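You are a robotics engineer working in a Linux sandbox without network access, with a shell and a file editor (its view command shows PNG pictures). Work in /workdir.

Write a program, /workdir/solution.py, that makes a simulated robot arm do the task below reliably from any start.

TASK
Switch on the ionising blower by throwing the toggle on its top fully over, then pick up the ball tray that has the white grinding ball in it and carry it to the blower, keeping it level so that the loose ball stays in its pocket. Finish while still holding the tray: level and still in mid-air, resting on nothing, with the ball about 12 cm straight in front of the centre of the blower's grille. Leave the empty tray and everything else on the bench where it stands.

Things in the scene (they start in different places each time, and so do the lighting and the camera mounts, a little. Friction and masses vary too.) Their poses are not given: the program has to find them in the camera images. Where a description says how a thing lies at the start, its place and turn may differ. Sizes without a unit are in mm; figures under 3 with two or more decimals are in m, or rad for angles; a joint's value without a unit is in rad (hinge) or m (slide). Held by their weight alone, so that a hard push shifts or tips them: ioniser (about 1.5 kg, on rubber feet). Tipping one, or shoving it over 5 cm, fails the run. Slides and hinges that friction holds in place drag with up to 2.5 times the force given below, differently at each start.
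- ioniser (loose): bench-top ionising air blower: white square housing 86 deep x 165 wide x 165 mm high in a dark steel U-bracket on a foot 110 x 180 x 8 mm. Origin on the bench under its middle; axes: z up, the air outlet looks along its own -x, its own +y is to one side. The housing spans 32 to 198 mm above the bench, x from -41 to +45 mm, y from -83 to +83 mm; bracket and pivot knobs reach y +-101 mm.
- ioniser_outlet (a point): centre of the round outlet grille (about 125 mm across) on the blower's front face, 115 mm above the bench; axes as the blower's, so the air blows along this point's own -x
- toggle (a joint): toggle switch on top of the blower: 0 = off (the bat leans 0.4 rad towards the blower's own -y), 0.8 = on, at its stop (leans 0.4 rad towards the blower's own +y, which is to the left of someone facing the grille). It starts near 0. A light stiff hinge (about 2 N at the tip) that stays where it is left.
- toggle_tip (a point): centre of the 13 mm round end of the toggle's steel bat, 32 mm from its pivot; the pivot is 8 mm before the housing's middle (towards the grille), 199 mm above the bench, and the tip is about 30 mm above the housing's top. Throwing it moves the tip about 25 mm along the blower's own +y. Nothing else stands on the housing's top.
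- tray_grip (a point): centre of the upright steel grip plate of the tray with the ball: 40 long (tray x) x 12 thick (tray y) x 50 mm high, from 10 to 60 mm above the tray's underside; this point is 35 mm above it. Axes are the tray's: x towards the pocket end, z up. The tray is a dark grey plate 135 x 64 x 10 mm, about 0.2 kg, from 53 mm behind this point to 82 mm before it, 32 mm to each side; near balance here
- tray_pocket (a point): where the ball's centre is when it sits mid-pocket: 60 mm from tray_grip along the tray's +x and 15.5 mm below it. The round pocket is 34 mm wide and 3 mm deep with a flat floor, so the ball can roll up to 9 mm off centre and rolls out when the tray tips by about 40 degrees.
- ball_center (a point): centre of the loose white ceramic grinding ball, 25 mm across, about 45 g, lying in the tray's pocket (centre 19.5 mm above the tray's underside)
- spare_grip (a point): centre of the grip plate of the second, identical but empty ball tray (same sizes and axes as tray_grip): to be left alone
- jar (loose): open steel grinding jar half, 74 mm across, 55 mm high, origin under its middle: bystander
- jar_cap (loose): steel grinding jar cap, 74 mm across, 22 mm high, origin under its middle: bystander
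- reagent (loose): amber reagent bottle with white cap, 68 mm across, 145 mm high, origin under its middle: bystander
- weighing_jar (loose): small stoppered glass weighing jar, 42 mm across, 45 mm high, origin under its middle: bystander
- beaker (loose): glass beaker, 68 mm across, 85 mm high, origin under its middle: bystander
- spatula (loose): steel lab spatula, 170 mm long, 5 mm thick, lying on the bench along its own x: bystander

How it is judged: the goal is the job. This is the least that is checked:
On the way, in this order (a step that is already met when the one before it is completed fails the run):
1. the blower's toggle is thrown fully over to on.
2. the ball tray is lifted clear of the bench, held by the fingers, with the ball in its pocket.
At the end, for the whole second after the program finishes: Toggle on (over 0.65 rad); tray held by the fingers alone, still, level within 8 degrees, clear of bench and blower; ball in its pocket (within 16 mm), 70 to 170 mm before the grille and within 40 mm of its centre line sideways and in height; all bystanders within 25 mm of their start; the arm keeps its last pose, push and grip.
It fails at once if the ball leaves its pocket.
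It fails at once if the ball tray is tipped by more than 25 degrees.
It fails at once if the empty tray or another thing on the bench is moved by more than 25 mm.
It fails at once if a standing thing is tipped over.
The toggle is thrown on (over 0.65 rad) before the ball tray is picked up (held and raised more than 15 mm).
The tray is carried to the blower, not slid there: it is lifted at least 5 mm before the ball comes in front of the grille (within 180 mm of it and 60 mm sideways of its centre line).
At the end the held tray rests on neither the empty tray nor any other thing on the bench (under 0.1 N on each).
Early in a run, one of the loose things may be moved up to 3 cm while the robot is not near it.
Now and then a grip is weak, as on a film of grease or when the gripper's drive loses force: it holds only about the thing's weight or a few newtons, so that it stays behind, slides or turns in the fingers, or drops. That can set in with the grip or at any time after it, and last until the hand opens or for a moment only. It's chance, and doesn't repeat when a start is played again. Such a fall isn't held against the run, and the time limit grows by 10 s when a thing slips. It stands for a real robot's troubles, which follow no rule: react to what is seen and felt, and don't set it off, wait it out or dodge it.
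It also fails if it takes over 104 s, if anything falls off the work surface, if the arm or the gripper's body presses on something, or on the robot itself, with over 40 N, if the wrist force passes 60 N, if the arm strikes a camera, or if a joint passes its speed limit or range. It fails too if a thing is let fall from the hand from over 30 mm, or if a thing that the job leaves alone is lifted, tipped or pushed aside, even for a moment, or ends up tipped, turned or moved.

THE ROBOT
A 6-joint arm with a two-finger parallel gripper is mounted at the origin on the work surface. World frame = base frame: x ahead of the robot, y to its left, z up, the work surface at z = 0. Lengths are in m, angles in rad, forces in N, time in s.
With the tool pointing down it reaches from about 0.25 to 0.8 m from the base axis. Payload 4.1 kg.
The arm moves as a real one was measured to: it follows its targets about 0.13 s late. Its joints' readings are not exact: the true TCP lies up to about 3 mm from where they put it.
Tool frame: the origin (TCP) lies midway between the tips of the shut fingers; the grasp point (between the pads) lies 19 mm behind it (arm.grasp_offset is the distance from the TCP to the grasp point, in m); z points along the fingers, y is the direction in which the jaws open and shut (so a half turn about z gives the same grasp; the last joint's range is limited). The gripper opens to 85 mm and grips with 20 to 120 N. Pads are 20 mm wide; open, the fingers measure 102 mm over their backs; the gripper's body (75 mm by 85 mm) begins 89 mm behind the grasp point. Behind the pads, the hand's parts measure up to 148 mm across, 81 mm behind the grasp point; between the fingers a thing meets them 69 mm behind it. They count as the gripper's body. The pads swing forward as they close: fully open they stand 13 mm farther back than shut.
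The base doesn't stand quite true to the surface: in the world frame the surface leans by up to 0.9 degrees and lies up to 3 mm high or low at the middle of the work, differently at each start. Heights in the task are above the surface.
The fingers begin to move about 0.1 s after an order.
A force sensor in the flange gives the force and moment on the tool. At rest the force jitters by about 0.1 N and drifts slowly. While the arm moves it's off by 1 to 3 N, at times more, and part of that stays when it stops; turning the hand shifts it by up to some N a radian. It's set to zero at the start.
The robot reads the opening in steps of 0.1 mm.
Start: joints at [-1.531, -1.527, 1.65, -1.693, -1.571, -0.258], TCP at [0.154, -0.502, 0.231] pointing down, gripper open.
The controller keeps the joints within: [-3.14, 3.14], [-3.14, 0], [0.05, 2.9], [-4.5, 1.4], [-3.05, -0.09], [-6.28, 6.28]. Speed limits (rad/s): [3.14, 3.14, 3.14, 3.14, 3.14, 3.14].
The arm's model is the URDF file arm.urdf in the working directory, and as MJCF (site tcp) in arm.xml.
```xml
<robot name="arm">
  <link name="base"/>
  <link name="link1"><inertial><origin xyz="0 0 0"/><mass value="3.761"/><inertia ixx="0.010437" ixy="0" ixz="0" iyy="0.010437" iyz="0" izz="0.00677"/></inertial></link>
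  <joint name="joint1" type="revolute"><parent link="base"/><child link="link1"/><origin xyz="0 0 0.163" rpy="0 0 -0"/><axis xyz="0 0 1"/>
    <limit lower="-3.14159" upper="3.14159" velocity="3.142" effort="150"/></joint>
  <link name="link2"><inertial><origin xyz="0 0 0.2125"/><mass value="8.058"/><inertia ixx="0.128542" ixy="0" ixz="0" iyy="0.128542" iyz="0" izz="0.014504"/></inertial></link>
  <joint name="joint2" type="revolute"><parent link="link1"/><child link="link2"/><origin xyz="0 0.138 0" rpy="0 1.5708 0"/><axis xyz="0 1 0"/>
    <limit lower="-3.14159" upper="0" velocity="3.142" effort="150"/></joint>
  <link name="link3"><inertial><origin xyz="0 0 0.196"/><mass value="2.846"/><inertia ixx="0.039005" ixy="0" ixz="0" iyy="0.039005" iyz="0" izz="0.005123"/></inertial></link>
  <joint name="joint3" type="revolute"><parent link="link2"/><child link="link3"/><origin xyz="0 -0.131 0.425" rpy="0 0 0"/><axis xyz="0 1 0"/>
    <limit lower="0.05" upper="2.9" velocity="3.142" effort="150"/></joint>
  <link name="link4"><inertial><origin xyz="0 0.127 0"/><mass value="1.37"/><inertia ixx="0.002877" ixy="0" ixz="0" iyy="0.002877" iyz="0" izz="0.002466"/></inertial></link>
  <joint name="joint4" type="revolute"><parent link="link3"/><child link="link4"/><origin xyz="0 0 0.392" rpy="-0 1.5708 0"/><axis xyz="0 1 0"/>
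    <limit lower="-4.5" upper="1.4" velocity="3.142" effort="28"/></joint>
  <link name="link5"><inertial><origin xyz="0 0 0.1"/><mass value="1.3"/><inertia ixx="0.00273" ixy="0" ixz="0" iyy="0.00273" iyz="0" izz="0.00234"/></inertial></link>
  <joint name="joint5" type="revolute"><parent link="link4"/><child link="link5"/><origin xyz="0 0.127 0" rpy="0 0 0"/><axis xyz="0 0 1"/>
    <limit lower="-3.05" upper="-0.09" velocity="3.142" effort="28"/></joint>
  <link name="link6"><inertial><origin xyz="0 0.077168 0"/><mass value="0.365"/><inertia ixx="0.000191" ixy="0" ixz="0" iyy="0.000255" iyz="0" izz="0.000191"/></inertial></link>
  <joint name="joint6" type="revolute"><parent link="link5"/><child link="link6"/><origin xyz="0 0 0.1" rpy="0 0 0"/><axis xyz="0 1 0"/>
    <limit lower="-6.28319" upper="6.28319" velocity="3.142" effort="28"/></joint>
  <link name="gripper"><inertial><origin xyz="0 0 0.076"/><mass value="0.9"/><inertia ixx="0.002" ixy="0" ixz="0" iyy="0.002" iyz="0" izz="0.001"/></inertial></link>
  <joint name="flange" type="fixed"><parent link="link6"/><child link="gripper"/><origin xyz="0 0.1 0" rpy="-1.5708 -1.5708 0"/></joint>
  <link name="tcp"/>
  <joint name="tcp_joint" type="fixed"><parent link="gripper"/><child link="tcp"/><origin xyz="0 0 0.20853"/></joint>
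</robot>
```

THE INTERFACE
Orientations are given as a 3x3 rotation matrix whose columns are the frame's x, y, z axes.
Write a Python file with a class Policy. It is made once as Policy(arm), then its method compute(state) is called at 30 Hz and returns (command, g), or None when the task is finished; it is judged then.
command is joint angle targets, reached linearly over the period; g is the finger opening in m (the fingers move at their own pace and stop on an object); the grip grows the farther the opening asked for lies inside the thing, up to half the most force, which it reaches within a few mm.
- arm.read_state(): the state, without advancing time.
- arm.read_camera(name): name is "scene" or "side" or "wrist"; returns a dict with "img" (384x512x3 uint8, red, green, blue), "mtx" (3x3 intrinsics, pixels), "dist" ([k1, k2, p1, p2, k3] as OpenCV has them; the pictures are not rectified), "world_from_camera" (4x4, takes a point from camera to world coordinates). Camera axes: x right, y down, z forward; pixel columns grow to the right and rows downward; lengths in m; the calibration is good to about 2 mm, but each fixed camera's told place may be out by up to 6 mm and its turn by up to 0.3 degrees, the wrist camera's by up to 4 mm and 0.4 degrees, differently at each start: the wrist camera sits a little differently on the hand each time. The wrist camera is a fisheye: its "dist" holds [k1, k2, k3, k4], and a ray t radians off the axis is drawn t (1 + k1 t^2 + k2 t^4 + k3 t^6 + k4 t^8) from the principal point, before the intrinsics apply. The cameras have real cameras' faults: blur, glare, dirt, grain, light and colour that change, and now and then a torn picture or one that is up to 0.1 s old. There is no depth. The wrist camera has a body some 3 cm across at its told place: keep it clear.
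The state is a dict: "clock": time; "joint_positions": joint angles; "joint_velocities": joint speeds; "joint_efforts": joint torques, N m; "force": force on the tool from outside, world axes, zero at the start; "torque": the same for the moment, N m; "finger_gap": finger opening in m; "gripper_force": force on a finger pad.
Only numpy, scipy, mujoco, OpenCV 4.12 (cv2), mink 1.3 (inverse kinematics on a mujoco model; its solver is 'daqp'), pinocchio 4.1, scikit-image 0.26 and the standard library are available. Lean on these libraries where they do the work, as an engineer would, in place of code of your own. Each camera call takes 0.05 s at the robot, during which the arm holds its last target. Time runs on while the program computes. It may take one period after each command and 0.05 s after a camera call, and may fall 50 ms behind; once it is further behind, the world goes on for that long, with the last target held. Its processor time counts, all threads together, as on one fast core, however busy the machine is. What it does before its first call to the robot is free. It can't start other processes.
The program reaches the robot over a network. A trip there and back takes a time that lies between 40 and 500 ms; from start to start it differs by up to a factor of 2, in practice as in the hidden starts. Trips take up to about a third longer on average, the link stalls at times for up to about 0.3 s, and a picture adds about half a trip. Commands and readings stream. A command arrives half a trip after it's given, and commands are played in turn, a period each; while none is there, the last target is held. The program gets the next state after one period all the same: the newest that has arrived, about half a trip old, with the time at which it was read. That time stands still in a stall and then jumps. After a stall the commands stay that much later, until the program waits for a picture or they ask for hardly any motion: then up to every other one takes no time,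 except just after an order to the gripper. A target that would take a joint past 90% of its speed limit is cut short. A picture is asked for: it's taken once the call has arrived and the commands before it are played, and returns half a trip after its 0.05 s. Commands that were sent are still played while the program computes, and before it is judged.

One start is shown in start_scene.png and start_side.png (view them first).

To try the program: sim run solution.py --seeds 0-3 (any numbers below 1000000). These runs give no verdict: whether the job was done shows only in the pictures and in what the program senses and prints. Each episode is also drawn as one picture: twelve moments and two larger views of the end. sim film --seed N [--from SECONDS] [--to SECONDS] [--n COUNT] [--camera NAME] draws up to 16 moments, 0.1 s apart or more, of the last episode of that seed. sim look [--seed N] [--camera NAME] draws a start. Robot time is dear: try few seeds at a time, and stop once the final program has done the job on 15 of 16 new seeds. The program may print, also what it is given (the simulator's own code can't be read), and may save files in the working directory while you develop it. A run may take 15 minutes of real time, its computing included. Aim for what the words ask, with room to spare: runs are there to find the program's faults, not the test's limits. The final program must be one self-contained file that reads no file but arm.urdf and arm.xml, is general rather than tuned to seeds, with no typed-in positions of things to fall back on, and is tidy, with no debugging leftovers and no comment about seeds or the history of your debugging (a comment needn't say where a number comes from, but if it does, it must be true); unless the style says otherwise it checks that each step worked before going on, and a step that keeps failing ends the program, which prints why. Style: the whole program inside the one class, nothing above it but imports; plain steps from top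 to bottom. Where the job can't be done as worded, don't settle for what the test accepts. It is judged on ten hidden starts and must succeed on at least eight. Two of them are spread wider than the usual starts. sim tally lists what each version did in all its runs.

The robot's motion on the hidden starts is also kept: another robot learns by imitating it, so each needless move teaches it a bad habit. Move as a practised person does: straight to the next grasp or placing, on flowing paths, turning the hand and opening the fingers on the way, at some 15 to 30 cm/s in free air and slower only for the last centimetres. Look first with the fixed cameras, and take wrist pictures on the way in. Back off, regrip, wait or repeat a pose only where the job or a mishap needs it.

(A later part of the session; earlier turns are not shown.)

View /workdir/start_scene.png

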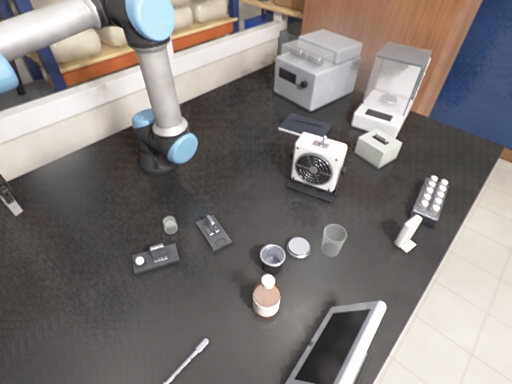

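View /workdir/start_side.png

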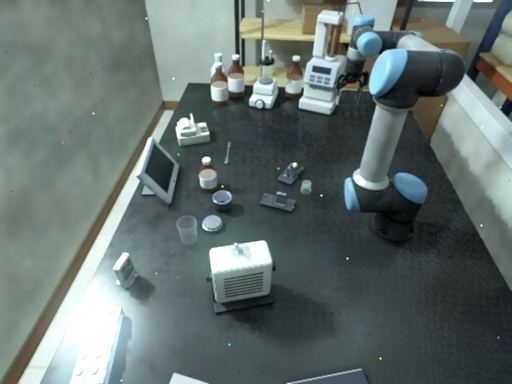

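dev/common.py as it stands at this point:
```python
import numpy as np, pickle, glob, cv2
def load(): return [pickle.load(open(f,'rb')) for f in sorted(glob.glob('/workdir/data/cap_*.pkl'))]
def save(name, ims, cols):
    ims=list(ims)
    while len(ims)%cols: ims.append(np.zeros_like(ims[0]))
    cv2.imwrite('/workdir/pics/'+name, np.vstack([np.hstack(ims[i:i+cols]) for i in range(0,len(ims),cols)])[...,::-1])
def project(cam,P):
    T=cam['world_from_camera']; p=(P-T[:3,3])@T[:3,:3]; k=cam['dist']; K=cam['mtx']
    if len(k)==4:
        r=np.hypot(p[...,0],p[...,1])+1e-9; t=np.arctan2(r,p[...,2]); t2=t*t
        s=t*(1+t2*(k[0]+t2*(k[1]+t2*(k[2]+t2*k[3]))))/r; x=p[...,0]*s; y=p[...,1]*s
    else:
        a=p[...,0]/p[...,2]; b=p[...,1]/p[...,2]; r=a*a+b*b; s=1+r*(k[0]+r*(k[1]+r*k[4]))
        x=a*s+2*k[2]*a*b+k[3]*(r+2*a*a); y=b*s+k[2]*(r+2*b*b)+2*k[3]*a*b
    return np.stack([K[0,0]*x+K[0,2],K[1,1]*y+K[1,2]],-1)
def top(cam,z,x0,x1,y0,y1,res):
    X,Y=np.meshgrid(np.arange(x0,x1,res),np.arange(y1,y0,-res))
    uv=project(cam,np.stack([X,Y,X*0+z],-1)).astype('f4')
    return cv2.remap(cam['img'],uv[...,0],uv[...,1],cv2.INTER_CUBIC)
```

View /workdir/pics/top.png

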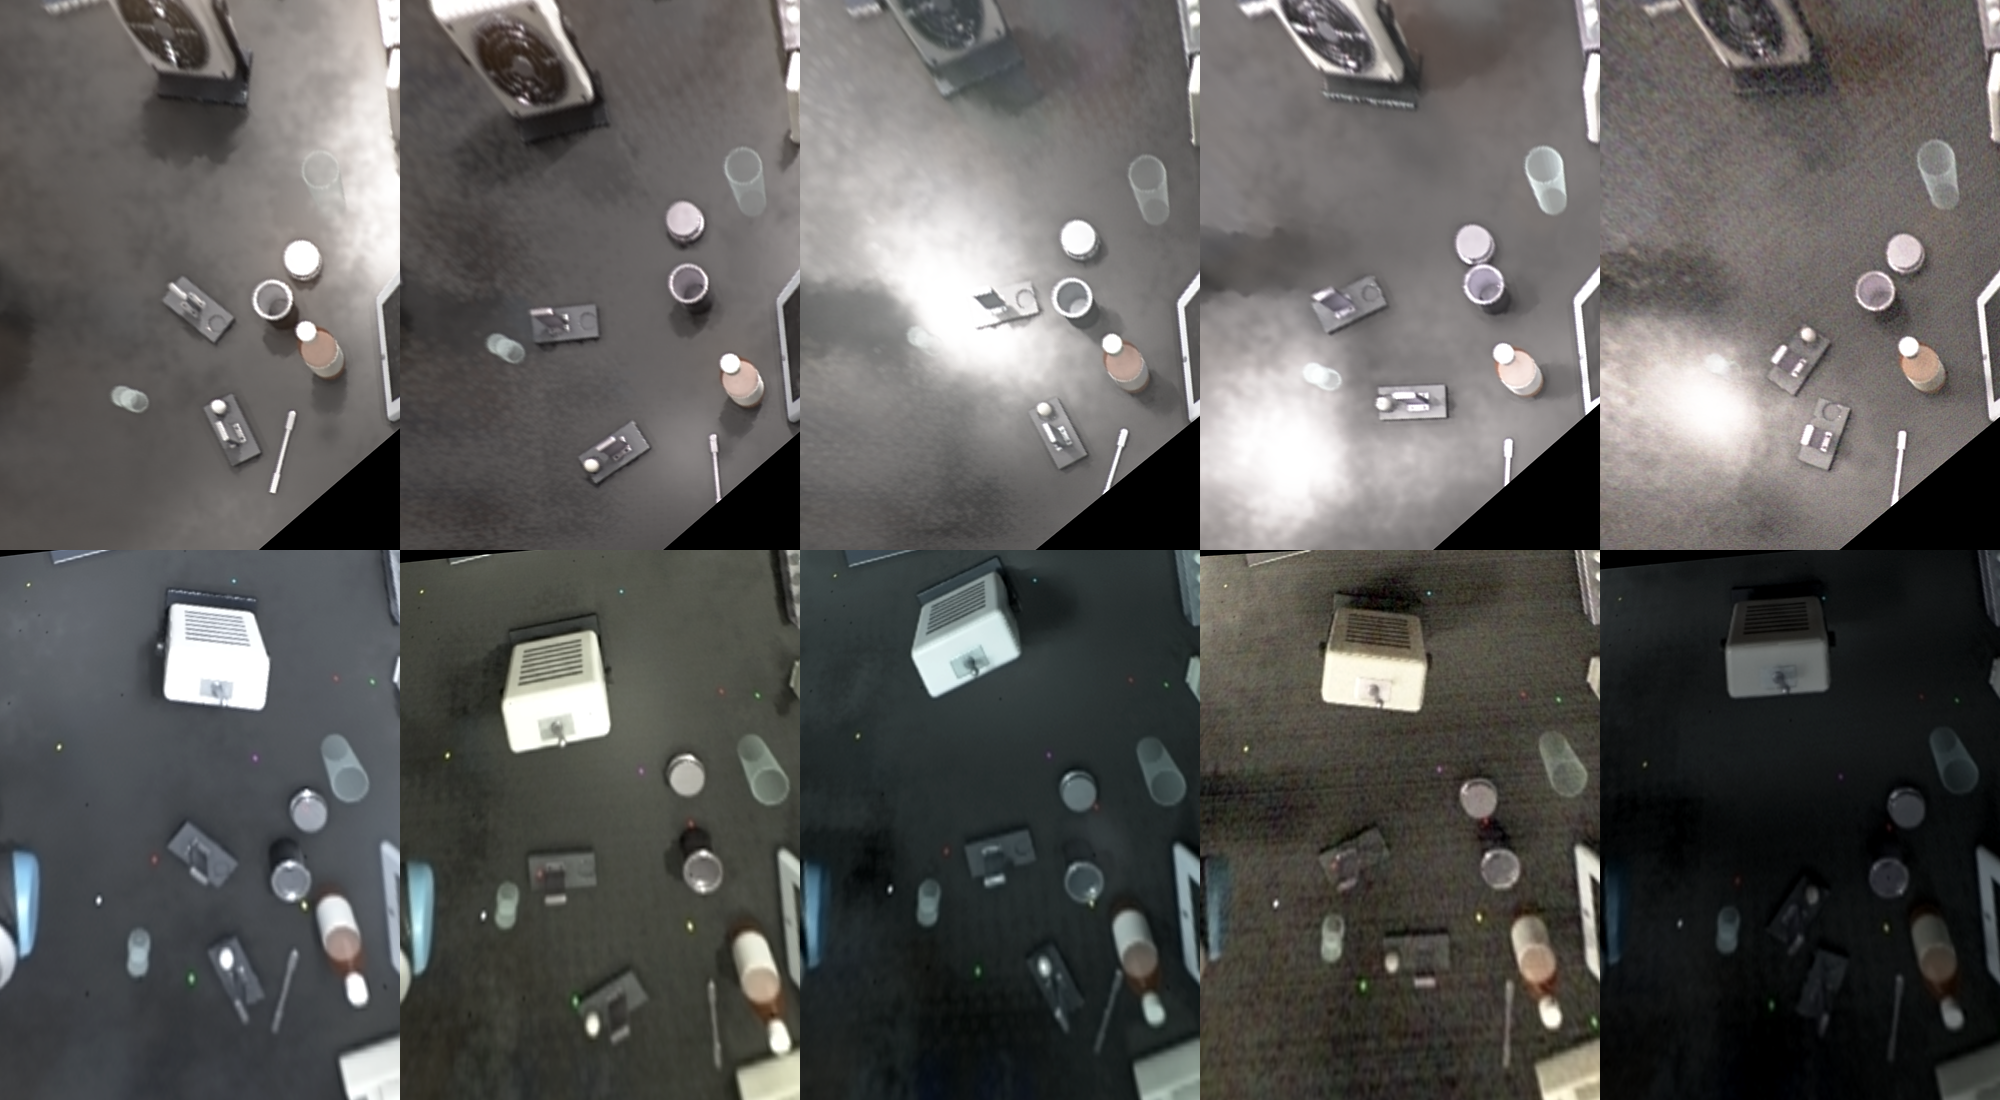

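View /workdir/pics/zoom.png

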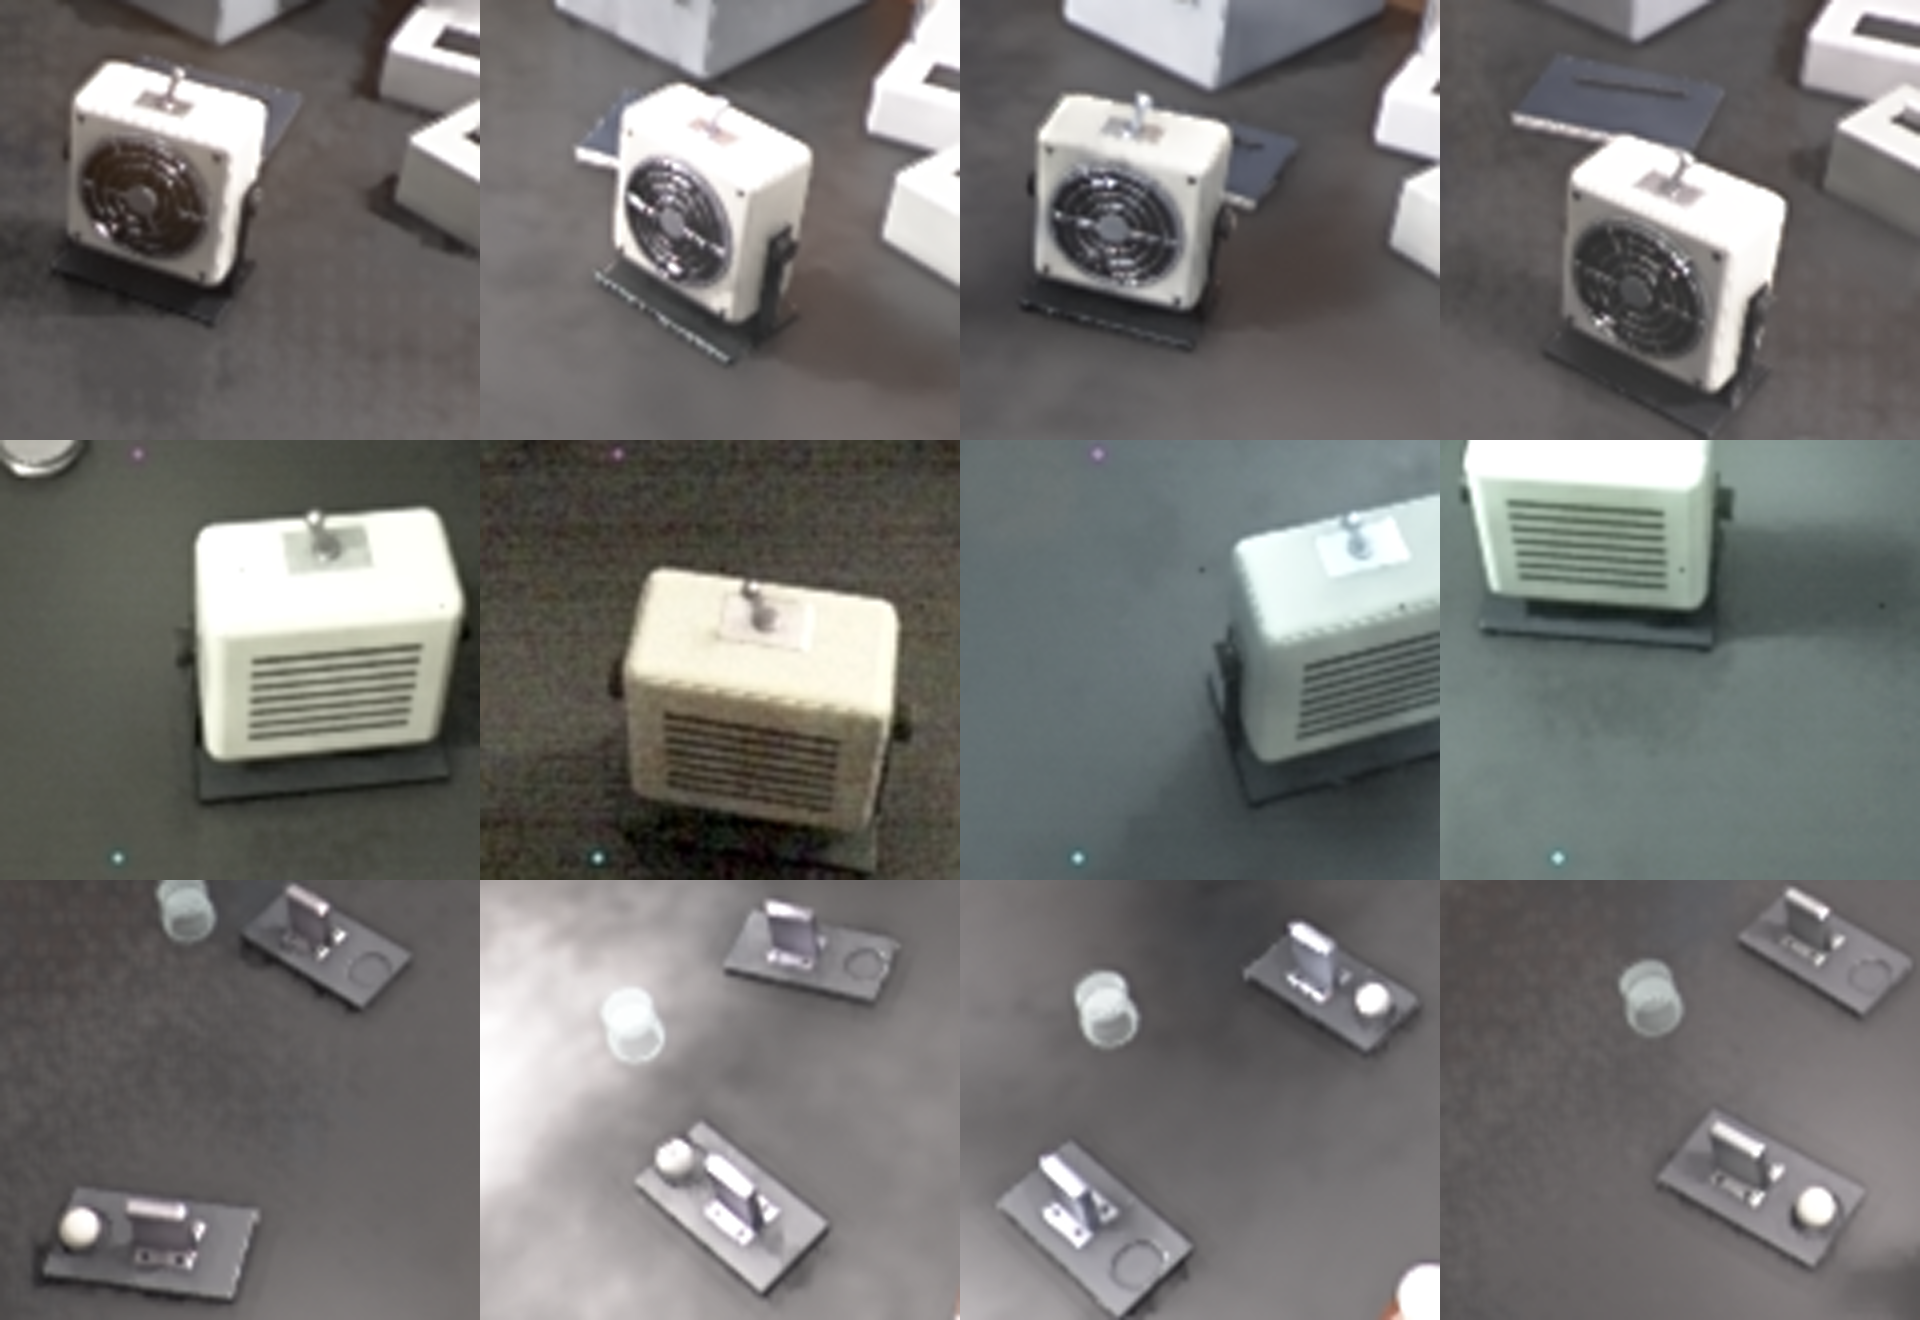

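```bash
cd /workdir/dev; cat > vis.py <<'E'
import itertools
import cv2
import numpy as np
from scipy.spatial.transform import Rotation


class Vision:
    # ------------------------------------------------------------------ pictures

    @staticmethod
    def prepare(view):
        """Add a grey picture and its gradient, scaled by the local grain, to a camera reading."""
        grey = np.sqrt(view["img"].astype(np.float32).mean(axis=2) + 4.0)
        soft = cv2.GaussianBlur(grey, (0, 0), 0.8)
        slope = np.dstack([cv2.Sobel(soft, cv2.CV_32F, *order, scale=0.125) for order in ((1, 0), (0, 1))])
        size = np.hypot(slope[..., 0], slope[..., 1])
        grain = np.exp(cv2.blur(np.log(size + 0.01), (41, 41)))
        view.update(grey=soft, slope=slope / grain[..., None], grain=grain, eye=view["world_from_camera"][:3, 3])
        return view

    @staticmethod
    def project(view, points):
        """Pixels of world points (any leading shape); points far outside the view land off the picture."""
        pose, k, mtx = view["world_from_camera"], view["dist"], view["mtx"]
        x, y, z = np.moveaxis((points - pose[:3, 3]) @ pose[:3, :3], -1, 0)
        if len(k) == 4:
            r = np.hypot(x, y) + 1e-9
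            t = np.minimum(np.arctan2(r, z), 1.6)
            scale = t * np.polyval([*k[::-1], 1.0], t * t) / r
            u, v = x * scale, y * scale
        else:
            x, y = x / np.maximum(z, 1e-3), y / np.maximum(z, 1e-3)
            r2 = np.minimum(x * x + y * y, 1.5)
            scale = np.polyval([k[4], k[1], k[0], 1.0], r2)
            u = x * scale + 2 * k[2] * x * y + k[3] * (r2 + 2 * x * x)
            v = y * scale + 2 * k[3] * x * y + k[2] * (r2 + 2 * y * y)
        return np.stack([mtx[0, 0] * u + mtx[0, 2], mtx[1, 1] * v + mtx[1, 2]], axis=-1)

    @staticmethod
    def sample(picture, pixels):
        """Values of a picture at a 2-D array of pixels, zero outside it."""
        return cv2.remap(picture, pixels.astype(np.float32), None, cv2.INTER_LINEAR)

    # ------------------------------------------------------------------ shapes

    @staticmethod
    def box(x, y, z):
        return np.array(list(itertools.product(x, y, z)), float)

    @staticmethod
    def sphere(centres, radius, count=150):
        i = np.arange(count) + 0.5
        z = 1 - 2 * i / count
        unit = np.c_[np.sqrt(1 - z * z) * np.cos(2.39996 * i), np.sqrt(1 - z * z) * np.sin(2.39996 * i), z]
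        return (np.atleast_2d(centres)[:, None] + radius * unit).reshape(-1, 3)

    @staticmethod
    def disc(radius, heights):
        a = np.linspace(0, 2 * np.pi, 24, endpoint=False)
        return np.vstack([np.c_[radius * np.cos(a), radius * np.sin(a), np.full(24, z)] for z in heights])

    @staticmethod
    def turn(yaw):
        c, s = np.cos(yaw), np.sin(yaw)
        return np.array([[c, -s, 0], [s, c, 0], [0, 0, 1.0]])

    def place(self, pose, points):
        """World coordinates of points given in the frame of a thing at pose (x, y, z, yaw)."""
        return np.asarray(points) @ self.turn(pose[3]).T + pose[:3]

    def blower_parts(self, pose, eye):
        """Convex parts, front to back, as (points, contrast, hides): contrast +1 is lighter than around, 0 either."""
        r = 0.011
        housing = self.sphere(self.box((-0.041 + r, 0.045 - r), (-0.0825 + r, 0.0825 - r), (0.032 + r, 0.198 - r)), r, 60)
        parts = [(housing, 1, False)]
        ahead = self.turn(pose[3]).T @ (eye - self.place(pose, (-0.041, 0, 0.115)))
        if -ahead[0] > 0.3 * np.linalg.norm(ahead):
            parts.append((self.disc(0.0635, [-0.042])[:, ::-1] + (0, 0, 0.115), -1, False))
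        return parts

    def tray_parts(self, pose, eye):
        return [(self.box((-0.02, 0.02), (-0.006, 0.006), (0.06,)), 0, False),
                (self.box((-0.02, 0.02), (-0.006, 0.006), (0.013, 0.06)), 0, True),
                (self.box((-0.053, 0.082), (-0.032, 0.032), (0.01,)), 0, False)]

    def edges(self, parts, pose, view, spacing=2.0):
        """Outline of a thing in a view: points and tangents in the thing's frame, and each point's contrast."""
        eye = self.turn(pose[3]).T @ (view["eye"] - pose[:3])
        found, covers = [], []
        shapes = parts(pose, view["eye"])
        ahead = shapes[-1][0].mean(axis=0) - eye
        axes = Rotation.align_vectors([ahead], [[0, 0, 1.0]])[0].as_matrix()

        def flat(points):
            local = (points - eye) @ axes
            return view["mtx"][0, 0] * local[:, :2] / local[:, 2:]

        for cloud, contrast, hides in shapes:
            ring = cloud[cv2.convexHull(flat(cloud).astype(np.float32), returnPoints=False)[:, 0]]
            ring = np.vstack([ring, ring[:1]])
            corners = flat(ring)
            along = np.r_[0, np.cumsum(np.linalg.norm(np.diff(corners, axis=0), axis=1))]
            at = np.arange(spacing / 2, along[-1], max(spacing, along[-1] / 150))
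            points = np.column_stack([np.interp(at, along, c) for c in ring.T])
            tangents = np.diff(ring, axis=0)[np.searchsorted(along, at) - 1]
            seen = np.ones(len(points), bool)
            for cover in covers:
                seen &= [cv2.pointPolygonTest(cover, tuple(p), True) < -1.0 for p in flat(points)]
            if hides:
                covers.append(corners.astype(np.float32))
            tangents /= np.linalg.norm(tangents, axis=1, keepdims=True)
            found.append(np.c_[points, tangents, np.full(len(points), contrast)][seen])
        found = np.vstack(found)
        return found[:, :3], found[:, 3:6], found[:, 6]

    def edge_profiles(self, view, points, tangents, contrast, offsets):
        """Pixels, inward normals and edge strength across the outline, for world points and tangents."""
        pixels = self.project(view, points)
        along = self.project(view, points + 1e-4 * tangents) - pixels
        along /= np.linalg.norm(along, axis=1, keepdims=True) + 1e-12
        normals = np.c_[-along[:, 1], along[:, 0]]
        slope = self.sample(view["slope"], pixels[:, None] + offsets[:, None] * normals[:, None])
        across = np.einsum("nkd,nd->nk", slope, normals)
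        across = np.where(contrast[:, None] == 0, np.abs(across), across * contrast[:, None])
        return pixels, normals, across, np.abs(np.einsum("nkd,nd->nk", slope, along))

    def match(self, parts, pose, view):
        """How well a thing's outline at this pose agrees with a picture: 0 for chance, 1 at best."""
        points, tangents, contrast = self.edges(parts, pose, view)
        _, _, across, along = self.edge_profiles(view, self.place(pose, points), tangents @ self.turn(pose[3]).T,
                                                 contrast, np.array([-0.7, 0.0, 0.7]))
        return np.mean(np.max((across * np.abs(across) - along ** 2) / (across ** 2 + along ** 2 + 4.0), axis=1))

    def fit(self, parts, pose, views, level=(0.0, 0.005), reaches=(5, 4, 3, 2, 2)):
        """Pull a pose onto the nearest edges in the views; level is the bench's expected height and its spread."""
        pose = np.array(pose, float)
        models = [self.edges(parts, pose, view) for view in views]
        for reach in reaches:
            offsets = np.arange(-reach, reach + 0.01, 0.5)
            rows, misses = [np.diag([1 / 0.03, 1 / 0.03, 1 / level[1], 1 / 0.3])], [[0, 0, (level[0] - pose[2]) / level[1], 0]]
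            for view, (points, tangents, contrast) in zip(views, models):
                pixels, normals, across, along = self.edge_profiles(
                    view, self.place(pose, points), tangents @ self.turn(pose[3]).T, contrast, offsets)
                merit = np.maximum(across - along, 0)
                best = np.clip(np.argmax(merit * np.exp(-0.5 * (offsets / reach) ** 2), axis=1), 2, len(offsets) - 3)
                index = np.arange(len(points))
                low, mid, high = (across[index, best + k] for k in (-2, 0, 2))
                miss = offsets[best] + np.clip((high - low) / (2 * np.maximum(2 * mid - low - high, 1e-6)), -0.7, 0.7)
                strength = merit[index, best] ** 2
                weight = 0.3 * np.sqrt(strength / (strength + 4.0) / (1 + (2 * miss / reach) ** 2) ** 2)
                moved = [self.project(view, self.place(pose + step, points)) - pixels for step in 1e-4 * np.eye(4)]
                rows.append(np.einsum("pnd,nd->np", np.array(moved), normals) * 1e4 * weight[:, None])
                misses.append(miss * weight)
            pose += np.linalg.lstsq(np.vstack(rows), np.concatenate(misses), rcond=None)[0]
        return pose

    # ------------------------------------------------------------------ searching

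    def plan_slopes(self, view, grid, height):
        """The picture's gradient on a level grid at this height, in the grid's axes, squashed to under unit length."""
        pixels = self.project(view, grid + (0, 0, height)).astype(np.float32)
        slope = self.sample(view["slope"], pixels)
        size = np.hypot(slope[..., 0], slope[..., 1])
        plan = np.dstack([(slope * np.gradient(pixels, axis=axis)).sum(axis=2) for axis in (0, 1)])
        return plan * (size / np.sqrt(size ** 2 + 4.0) / (np.hypot(plan[..., 0], plan[..., 1]) + 1e-9))[..., None]

    def ball_evidence(self, view, centres):
        """How much a 2-D array of world points look like the centre of the white ball: 0 to 1."""
        pixels = self.project(view, centres)
        radius = (view["mtx"][0, 0] * 0.0125 / np.linalg.norm(centres - view["eye"], axis=-1))[..., None]
        spokes = [np.array([np.cos(a), np.sin(a)]) for a in np.arange(8) * np.pi / 4]
        steps = [self.sample(view["grey"], pixels + 0.5 * radius * s) - self.sample(view["grey"], pixels + 1.45 * radius * s)
                 for s in spokes]
        step = np.maximum(np.sort(steps, axis=0)[1:4].mean(axis=0), 0)
        return step / (step + 0.15 * self.sample(view["grey"], pixels) + 1e-6)

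    @staticmethod
    def make_grid(centre, half, cell):
        x, y = (np.arange(c - h, c + h, cell) for c, h in zip(centre, half))
        return np.dstack([*np.meshgrid(x, y, indexing="ij"), np.zeros((len(x), len(y)))]).astype(np.float32)

    @staticmethod
    def shifted(padded, pad, offset):
        i, j = np.rint(offset).astype(int) + pad
        return padded[i:i + padded.shape[0] - 2 * pad, j:j + padded.shape[1] - 2 * pad]

    def rectangle_votes(self, slopes, cell, yaw, x, half_width, lighter):
        """Mean edge evidence along a level rectangle turned by yaw, for its origin at every grid cell."""
        pad, axes = int(0.1 / cell), self.turn(yaw)[:2, :2].astype(np.float32)
        u, v = (sum(f(s @ axes[:, 0], s @ axes[:, 1]) for s in slopes) for f in (
            (lambda a, b: a * np.abs(a), lambda a, b: b * np.abs(b)) if lighter else (lambda a, b: a * a - b * b, lambda a, b: b * b - a * a)))
        u, v = (cv2.GaussianBlur(m, (3, 3), 0.7) for m in (u, v))
        flip = -1 if lighter else 1
        xs, ys = np.arange(x[0] + 0.005, x[1], 0.01), np.arange(0.004 - half_width, half_width, 0.008)
        sides = [(u, [(x[0], b) for b in ys]), (flip * u, [(x[1], b) for b in ys]),
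                 (v, [(a, -half_width) for a in xs]), (flip * v, [(a, half_width) for a in xs])]
        votes = [self.shifted(m, pad, axes @ p / cell) for m, points in sides for p in points]
        return sum(votes) / (len(votes) * len(slopes))

    @staticmethod
    def peaks(votes, grid, yaws, count, apart):
        """The best few well separated poses in a stack of votes, one layer a yaw."""
        pad = (grid.shape[0] - votes.shape[1]) // 2
        grid = grid[pad:-pad, pad:-pad]
        best, poses = votes.max(axis=0), []
        for _ in range(count):
            i, j = np.unravel_index(np.argmax(best), best.shape)
            poses.append(np.r_[grid[i, j], yaws[np.argmax(votes[:, i, j])]])
            best[np.linalg.norm(grid - grid[i, j], axis=2) < apart] = -np.inf
        return poses

    def find_blower(self, views, centre, half):
        cell = 0.005
        grid = self.make_grid(centre, np.add(half, 0.1), cell)
        slopes = [self.plan_slopes(view, grid, 0.194) for view in views]
        yaws = np.radians(np.arange(0, 180, 7.5))
        votes = np.array([self.rectangle_votes(slopes, cell, yaw, (-0.042, 0.042), 0.081, True) for yaw in yaws])
        poses = [self.fit(self.blower_parts, pose + (0, 0, 0, flip), views)
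                 for pose in self.peaks(votes, grid, yaws, 4, 0.03) for flip in (0, np.pi)]
        scores = [np.mean([self.match(self.blower_parts, pose, view) for view in views]) for pose in poses]
        self.dbg = sorted(np.round(scores, 2))[::-1]
        return poses[np.argmax(scores)], max(scores)

    def find_tray(self, views, centre, half):
        cell = 0.003
        pad = int(0.1 / cell)
        grid = self.make_grid(centre, np.add(half, 0.1), cell)
        plate, top = ([self.plan_slopes(view, grid, z) for view in views] for z in (0.009, 0.06))
        ball = np.mean([self.ball_evidence(view, grid + (0, 0, 0.0195)) for view in views], axis=0).astype(np.float32)
        ball = cv2.dilate(ball, np.ones((5, 5), np.uint8))
        yaws = np.radians(np.arange(0, 360, 7.5))
        votes = np.array([self.rectangle_votes(plate, cell, yaw, (-0.053, 0.082), 0.032, False)
                          + 0.3 * self.rectangle_votes(top, cell, yaw, (-0.02, 0.02), 0.006, False)
                          + 0.6 * self.shifted(ball, pad, self.turn(yaw)[:2, 0] * 0.06 / cell) for yaw in yaws])
        found = []
        for pose in self.peaks(votes, grid, yaws, 5, 0.02):
            pose = self.fit(self.tray_parts, pose, views, reaches=(3, 2, 2))
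            pocket = self.place(pose, self.make_grid((0.06, 0), (0.0101, 0.0101), 0.002) + (0, 0, 0.0195))
            evidence = np.mean([self.ball_evidence(view, pocket).max() for view in views])
            outline = np.mean([self.match(self.tray_parts, pose, view) for view in views])
            found.append((outline + evidence, outline, evidence, pose))
        found.sort(key=lambda f: -f[0])
        self.dbg = [np.round(f[1:3], 2).tolist() for f in found]
        return found[0][3], found[0][1], found[0][2]
E
cat > t1.py <<'E'
from common import *
from vis import Vision
import time
cv2.setNumThreads(1)
V=Vision(); D=load(); ims=[]
def draw(v,parts,pose,c,half,S):
    uv=V.project(v,V.place(pose,V.edges(parts,pose,v)[0])); m=uv.mean(0).round()
    im=cv2.resize(cv2.getRectSubPix(v['img'],(2*half+1,2*half+1),tuple(m)),None,fx=S,fy=S,interpolation=cv2.INTER_CUBIC)
    for p in (uv-m+half+.5)*S-.5: cv2.circle(im,tuple(p.round().astype(int).tolist()),0,c,-1)
    return cv2.resize(im,(240,240))
if __name__=='__main__':
  for i,d in enumerate(D):
    t=time.time(); vs=[V.prepare(d[c+'0']) for c in('scene','side')]
    b,s=V.find_blower(vs,(0.48,0),(0.33,0.6)); t1=time.time(); print(i,b.round(3),[float(x) for x in V.dbg[:4]],round(t1-t,2))
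    p,*s=V.find_tray(vs,(0.48,0),(0.33,0.6)); print('      ',p.round(3),V.dbg,round(time.time()-t1,2))
    ims+=[draw(v,V.blower_parts,b,(255,0,0),48,2.5) for v in vs]+[draw(v,V.tray_parts,p,(255,0,0),32,3.7) for v in vs]
  save('a.png',ims[:48],8); save('b.png',ims[48:],8)
E
OMP_NUM_THREADS=1 python t1.py
```

View /workdir/pics/a.png

```text
0 [0.456 0.233 0.007 1.426] [0.6, 0.41, 0.27, 0.16] 0.11
       [ 4.56e-01 -3.10e-01 -1.00e-03  2.49e+00] [[0.66, 0.63], [0.46, 0.63], [0.32, 0.63], [0.47, 0.22], [0.31, 0.25]] 0.36
1 [0.516 0.406 0.003 1.459] [0.66, 0.63, 0.56, 0.51] 0.12
       [ 5.790e-01 -3.150e-01 -1.000e-03  2.057e+00] [[0.58, 0.68], [0.4, 0.68], [0.26, 0.67], [0.47, 0.39], [0.6, 0.11]] 0.32
2 [ 0.409  0.346 -0.003  1.771] [0.82, 0.81, 0.74, 0.33] 0.1
       [ 0.537 -0.347 -0.     3.726] [[0.71, 0.7], [0.37, 0.7], [0.75, 0.11], [0.52, 0.34], [0.52, 0.21]] 0.3
3 [0.438 0.45  0.    2.017] [0.8, 0.74, 0.32, 0.3] 0.1
       [ 0.62  -0.326 -0.     2.065] [[0.65, 0.64], [0.27, 0.64], [0.4, 0.5], [0.6, 0.2], [0.41, 0.14]] 0.3
4 [0.452 0.401 0.004 1.457] [0.77, 0.68, 0.57, 0.32] 0.1
       [ 0.537 -0.253  0.     3.179] [[0.58, 0.64], [0.45, 0.55], [0.24, 0.64], [0.5, 0.27], [0.52, 0.2]] 0.3
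5 [0.456 0.424 0.003 1.642] [0.79, 0.73, 0.7, 0.36] 0.1
       [ 0.488 -0.181  0.001  0.966] [[0.58, 0.68], [0.35, 0.67], [0.32, 0.69], [0.61, 0.26], [0.43, 0.22]] 0.29
6 [ 3.870e-01  3.440e-01 -2.000e-03  5.054e+00] [0.62, 0.6, 0.56, 0.36] 0.1
       [ 0.445 -0.089  0.001  0.107] [[0.57, 0.64], [0.39, 0.66], [0.37, 0.66], [0.47, 0.33], [0.3, 0.5]] 0.29
7 [0.585 0.358 0.004 1.59 ] [0.71, 0.53, 0.3, 0.24] 0.1
       [ 5.460e-01 -1.070e-01 -2.000e-03  2.274e+00] [[0.65, 0.54], [0.71, 0.23], [0.34, 0.55], [0.49, 0.37], [0.52, 0.12]] 0.29
8 [0.547 0.268 0.006 1.553] [0.8, 0.78, 0.75, 0.46] 0.1
       [ 0.547 -0.241 -0.     0.141] [[0.74, 0.62], [0.32, 0.62], [0.55, 0.32], [0.77, 0.07], [0.52, 0.31]] 0.29
9 [ 0.559  0.368 -0.004  1.419] [0.67, 0.55, 0.54, 0.33] 0.1
       [ 5.130e-01 -1.380e-01 -2.000e-03  2.786e+00] [[0.57, 0.63], [0.42, 0.61], [0.48, 0.36], [0.57, 0.16], [0.24, 0.32]] 0.29
10 [0.613 0.357 0.002 1.517] [0.77, 0.66, 0.31, 0.29] 0.1
       [ 6.05e-01 -1.69e-01 -3.00e-03  3.06e+00] [[0.59, 0.53], [0.37, 0.53], [0.25, 0.53], [0.6, 0.14], [0.43, 0.17]] 0.3
11 [ 0.435  0.309 -0.005  1.53 ] [0.79, 0.77, 0.73, 0.61] 0.1
       [ 5.820e-01 -2.850e-01  1.000e-03  2.179e+00] [[0.68, 0.53], [0.43, 0.44], [0.32, 0.47], [0.64, 0.1], [0.19, 0.42]] 0.3
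12 [ 0.48   0.4   -0.     1.911] [0.69, 0.55, 0.36, 0.34] 0.1
       [ 5.190e-01 -6.700e-02 -1.000e-03  5.151e+00] [[0.54, 0.65], [0.42, 0.65], [0.3, 0.65], [0.47, 0.41], [0.6, 0.17]] 0.29
13 [0.434 0.277 0.002 1.96 ] [0.86, 0.78, 0.6, 0.28] 0.1
       [0.598 0.017 0.003 0.406] [[0.66, 0.66], [0.38, 0.66], [0.71, 0.16], [0.52, 0.31], [0.19, 0.48]] 0.3
14 [0.464 0.384 0.003 1.582] [0.76, 0.64, 0.36, 0.34] 0.1
       [ 0.495 -0.273 -0.     0.343] [[0.7, 0.67], [0.4, 0.67], [0.55, 0.46], [0.78, 0.17], [0.5, 0.19]] 0.32
15 [6.130e-01 3.490e-01 1.000e-03 1.438e+00] [0.61, 0.59, 0.34, 0.29] 0.1
       [ 5.660e-01 -6.000e-02 -2.000e-03  5.353e+00] [[0.66, 0.58], [0.56, 0.32], [0.28, 0.58], [0.23, 0.58], [0.6, 0.15]] 0.3
16 [0.563 0.307 0.004 1.64 ] [0.79, 0.71, 0.36, 0.3] 0.1
       [ 5.180e-01 -2.390e-01 -1.000e-03  2.937e+00] [[0.64, 0.32], [0.61, 0.24], [0.38, 0.37], [0.42, 0.2], [0.24, 0.07]] 0.29
17 [0.626 0.289 0.007 1.642] [0.77, 0.63, 0.13, 0.13] 0.1
       [ 0.467 -0.031  0.001  0.549] [[0.63, 0.36], [0.71, 0.19], [0.5, 0.3], [0.4, 0.22], [0.22, 0.17]] 0.29
18 [ 4.440e-01  2.670e-01 -1.000e-03  1.467e+00] [0.81, 0.8, 0.74, 0.72] 0.1
       [ 4.710e-01 -7.900e-02 -2.000e-03  5.009e+00] [[0.51, 0.64], [0.37, 0.64], [0.73, 0.22], [0.19, 0.64], [0.47, 0.16]] 0.3
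19 [0.49  0.375 0.004 1.429] [0.57, 0.5, 0.47, 0.29] 0.1
       [ 0.544 -0.143 -0.     1.631] [[0.5, 0.6], [0.44, 0.31], [0.54, 0.14], [0.21, 0.46], [0.19, 0.45]] 0.3
20 [ 0.45   0.363 -0.003  1.739] [0.81, 0.7, 0.36, 0.35] 0.1
       [ 4.280e-01 -2.100e-01  2.000e-03  5.608e+00] [[0.56, 0.69], [0.31, 0.69], [0.48, 0.43], [0.65, 0.18], [0.4, 0.39]] 0.3
21 [ 6.000e-01  3.300e-01 -1.000e-03  1.824e+00] [0.85, 0.81, 0.27, 0.27] 0.1
       [ 0.533  0.028 -0.     3.843] [[0.78, 0.68], [0.41, 0.68], [0.55, 0.48], [0.76, 0.16], [0.52, 0.2]] 0.3
22 [0.425 0.259 0.003 1.473] [0.83, 0.83, 0.74, 0.28] 0.1
       [ 0.447 -0.314 -0.     4.902] [[0.62, 0.55], [0.54, 0.6], [0.77, 0.13], [0.52, 0.31], [0.27, 0.17]] 0.29
23 [5.570e-01 3.170e-01 1.000e-03 1.477e+00] [0.77, 0.69, 0.37, 0.31] 0.09
       [ 0.504 -0.135 -0.     0.302] [[0.68, 0.67], [0.34, 0.67], [0.68, 0.16], [0.48, 0.35], [0.45, 0.31]] 0.28
```

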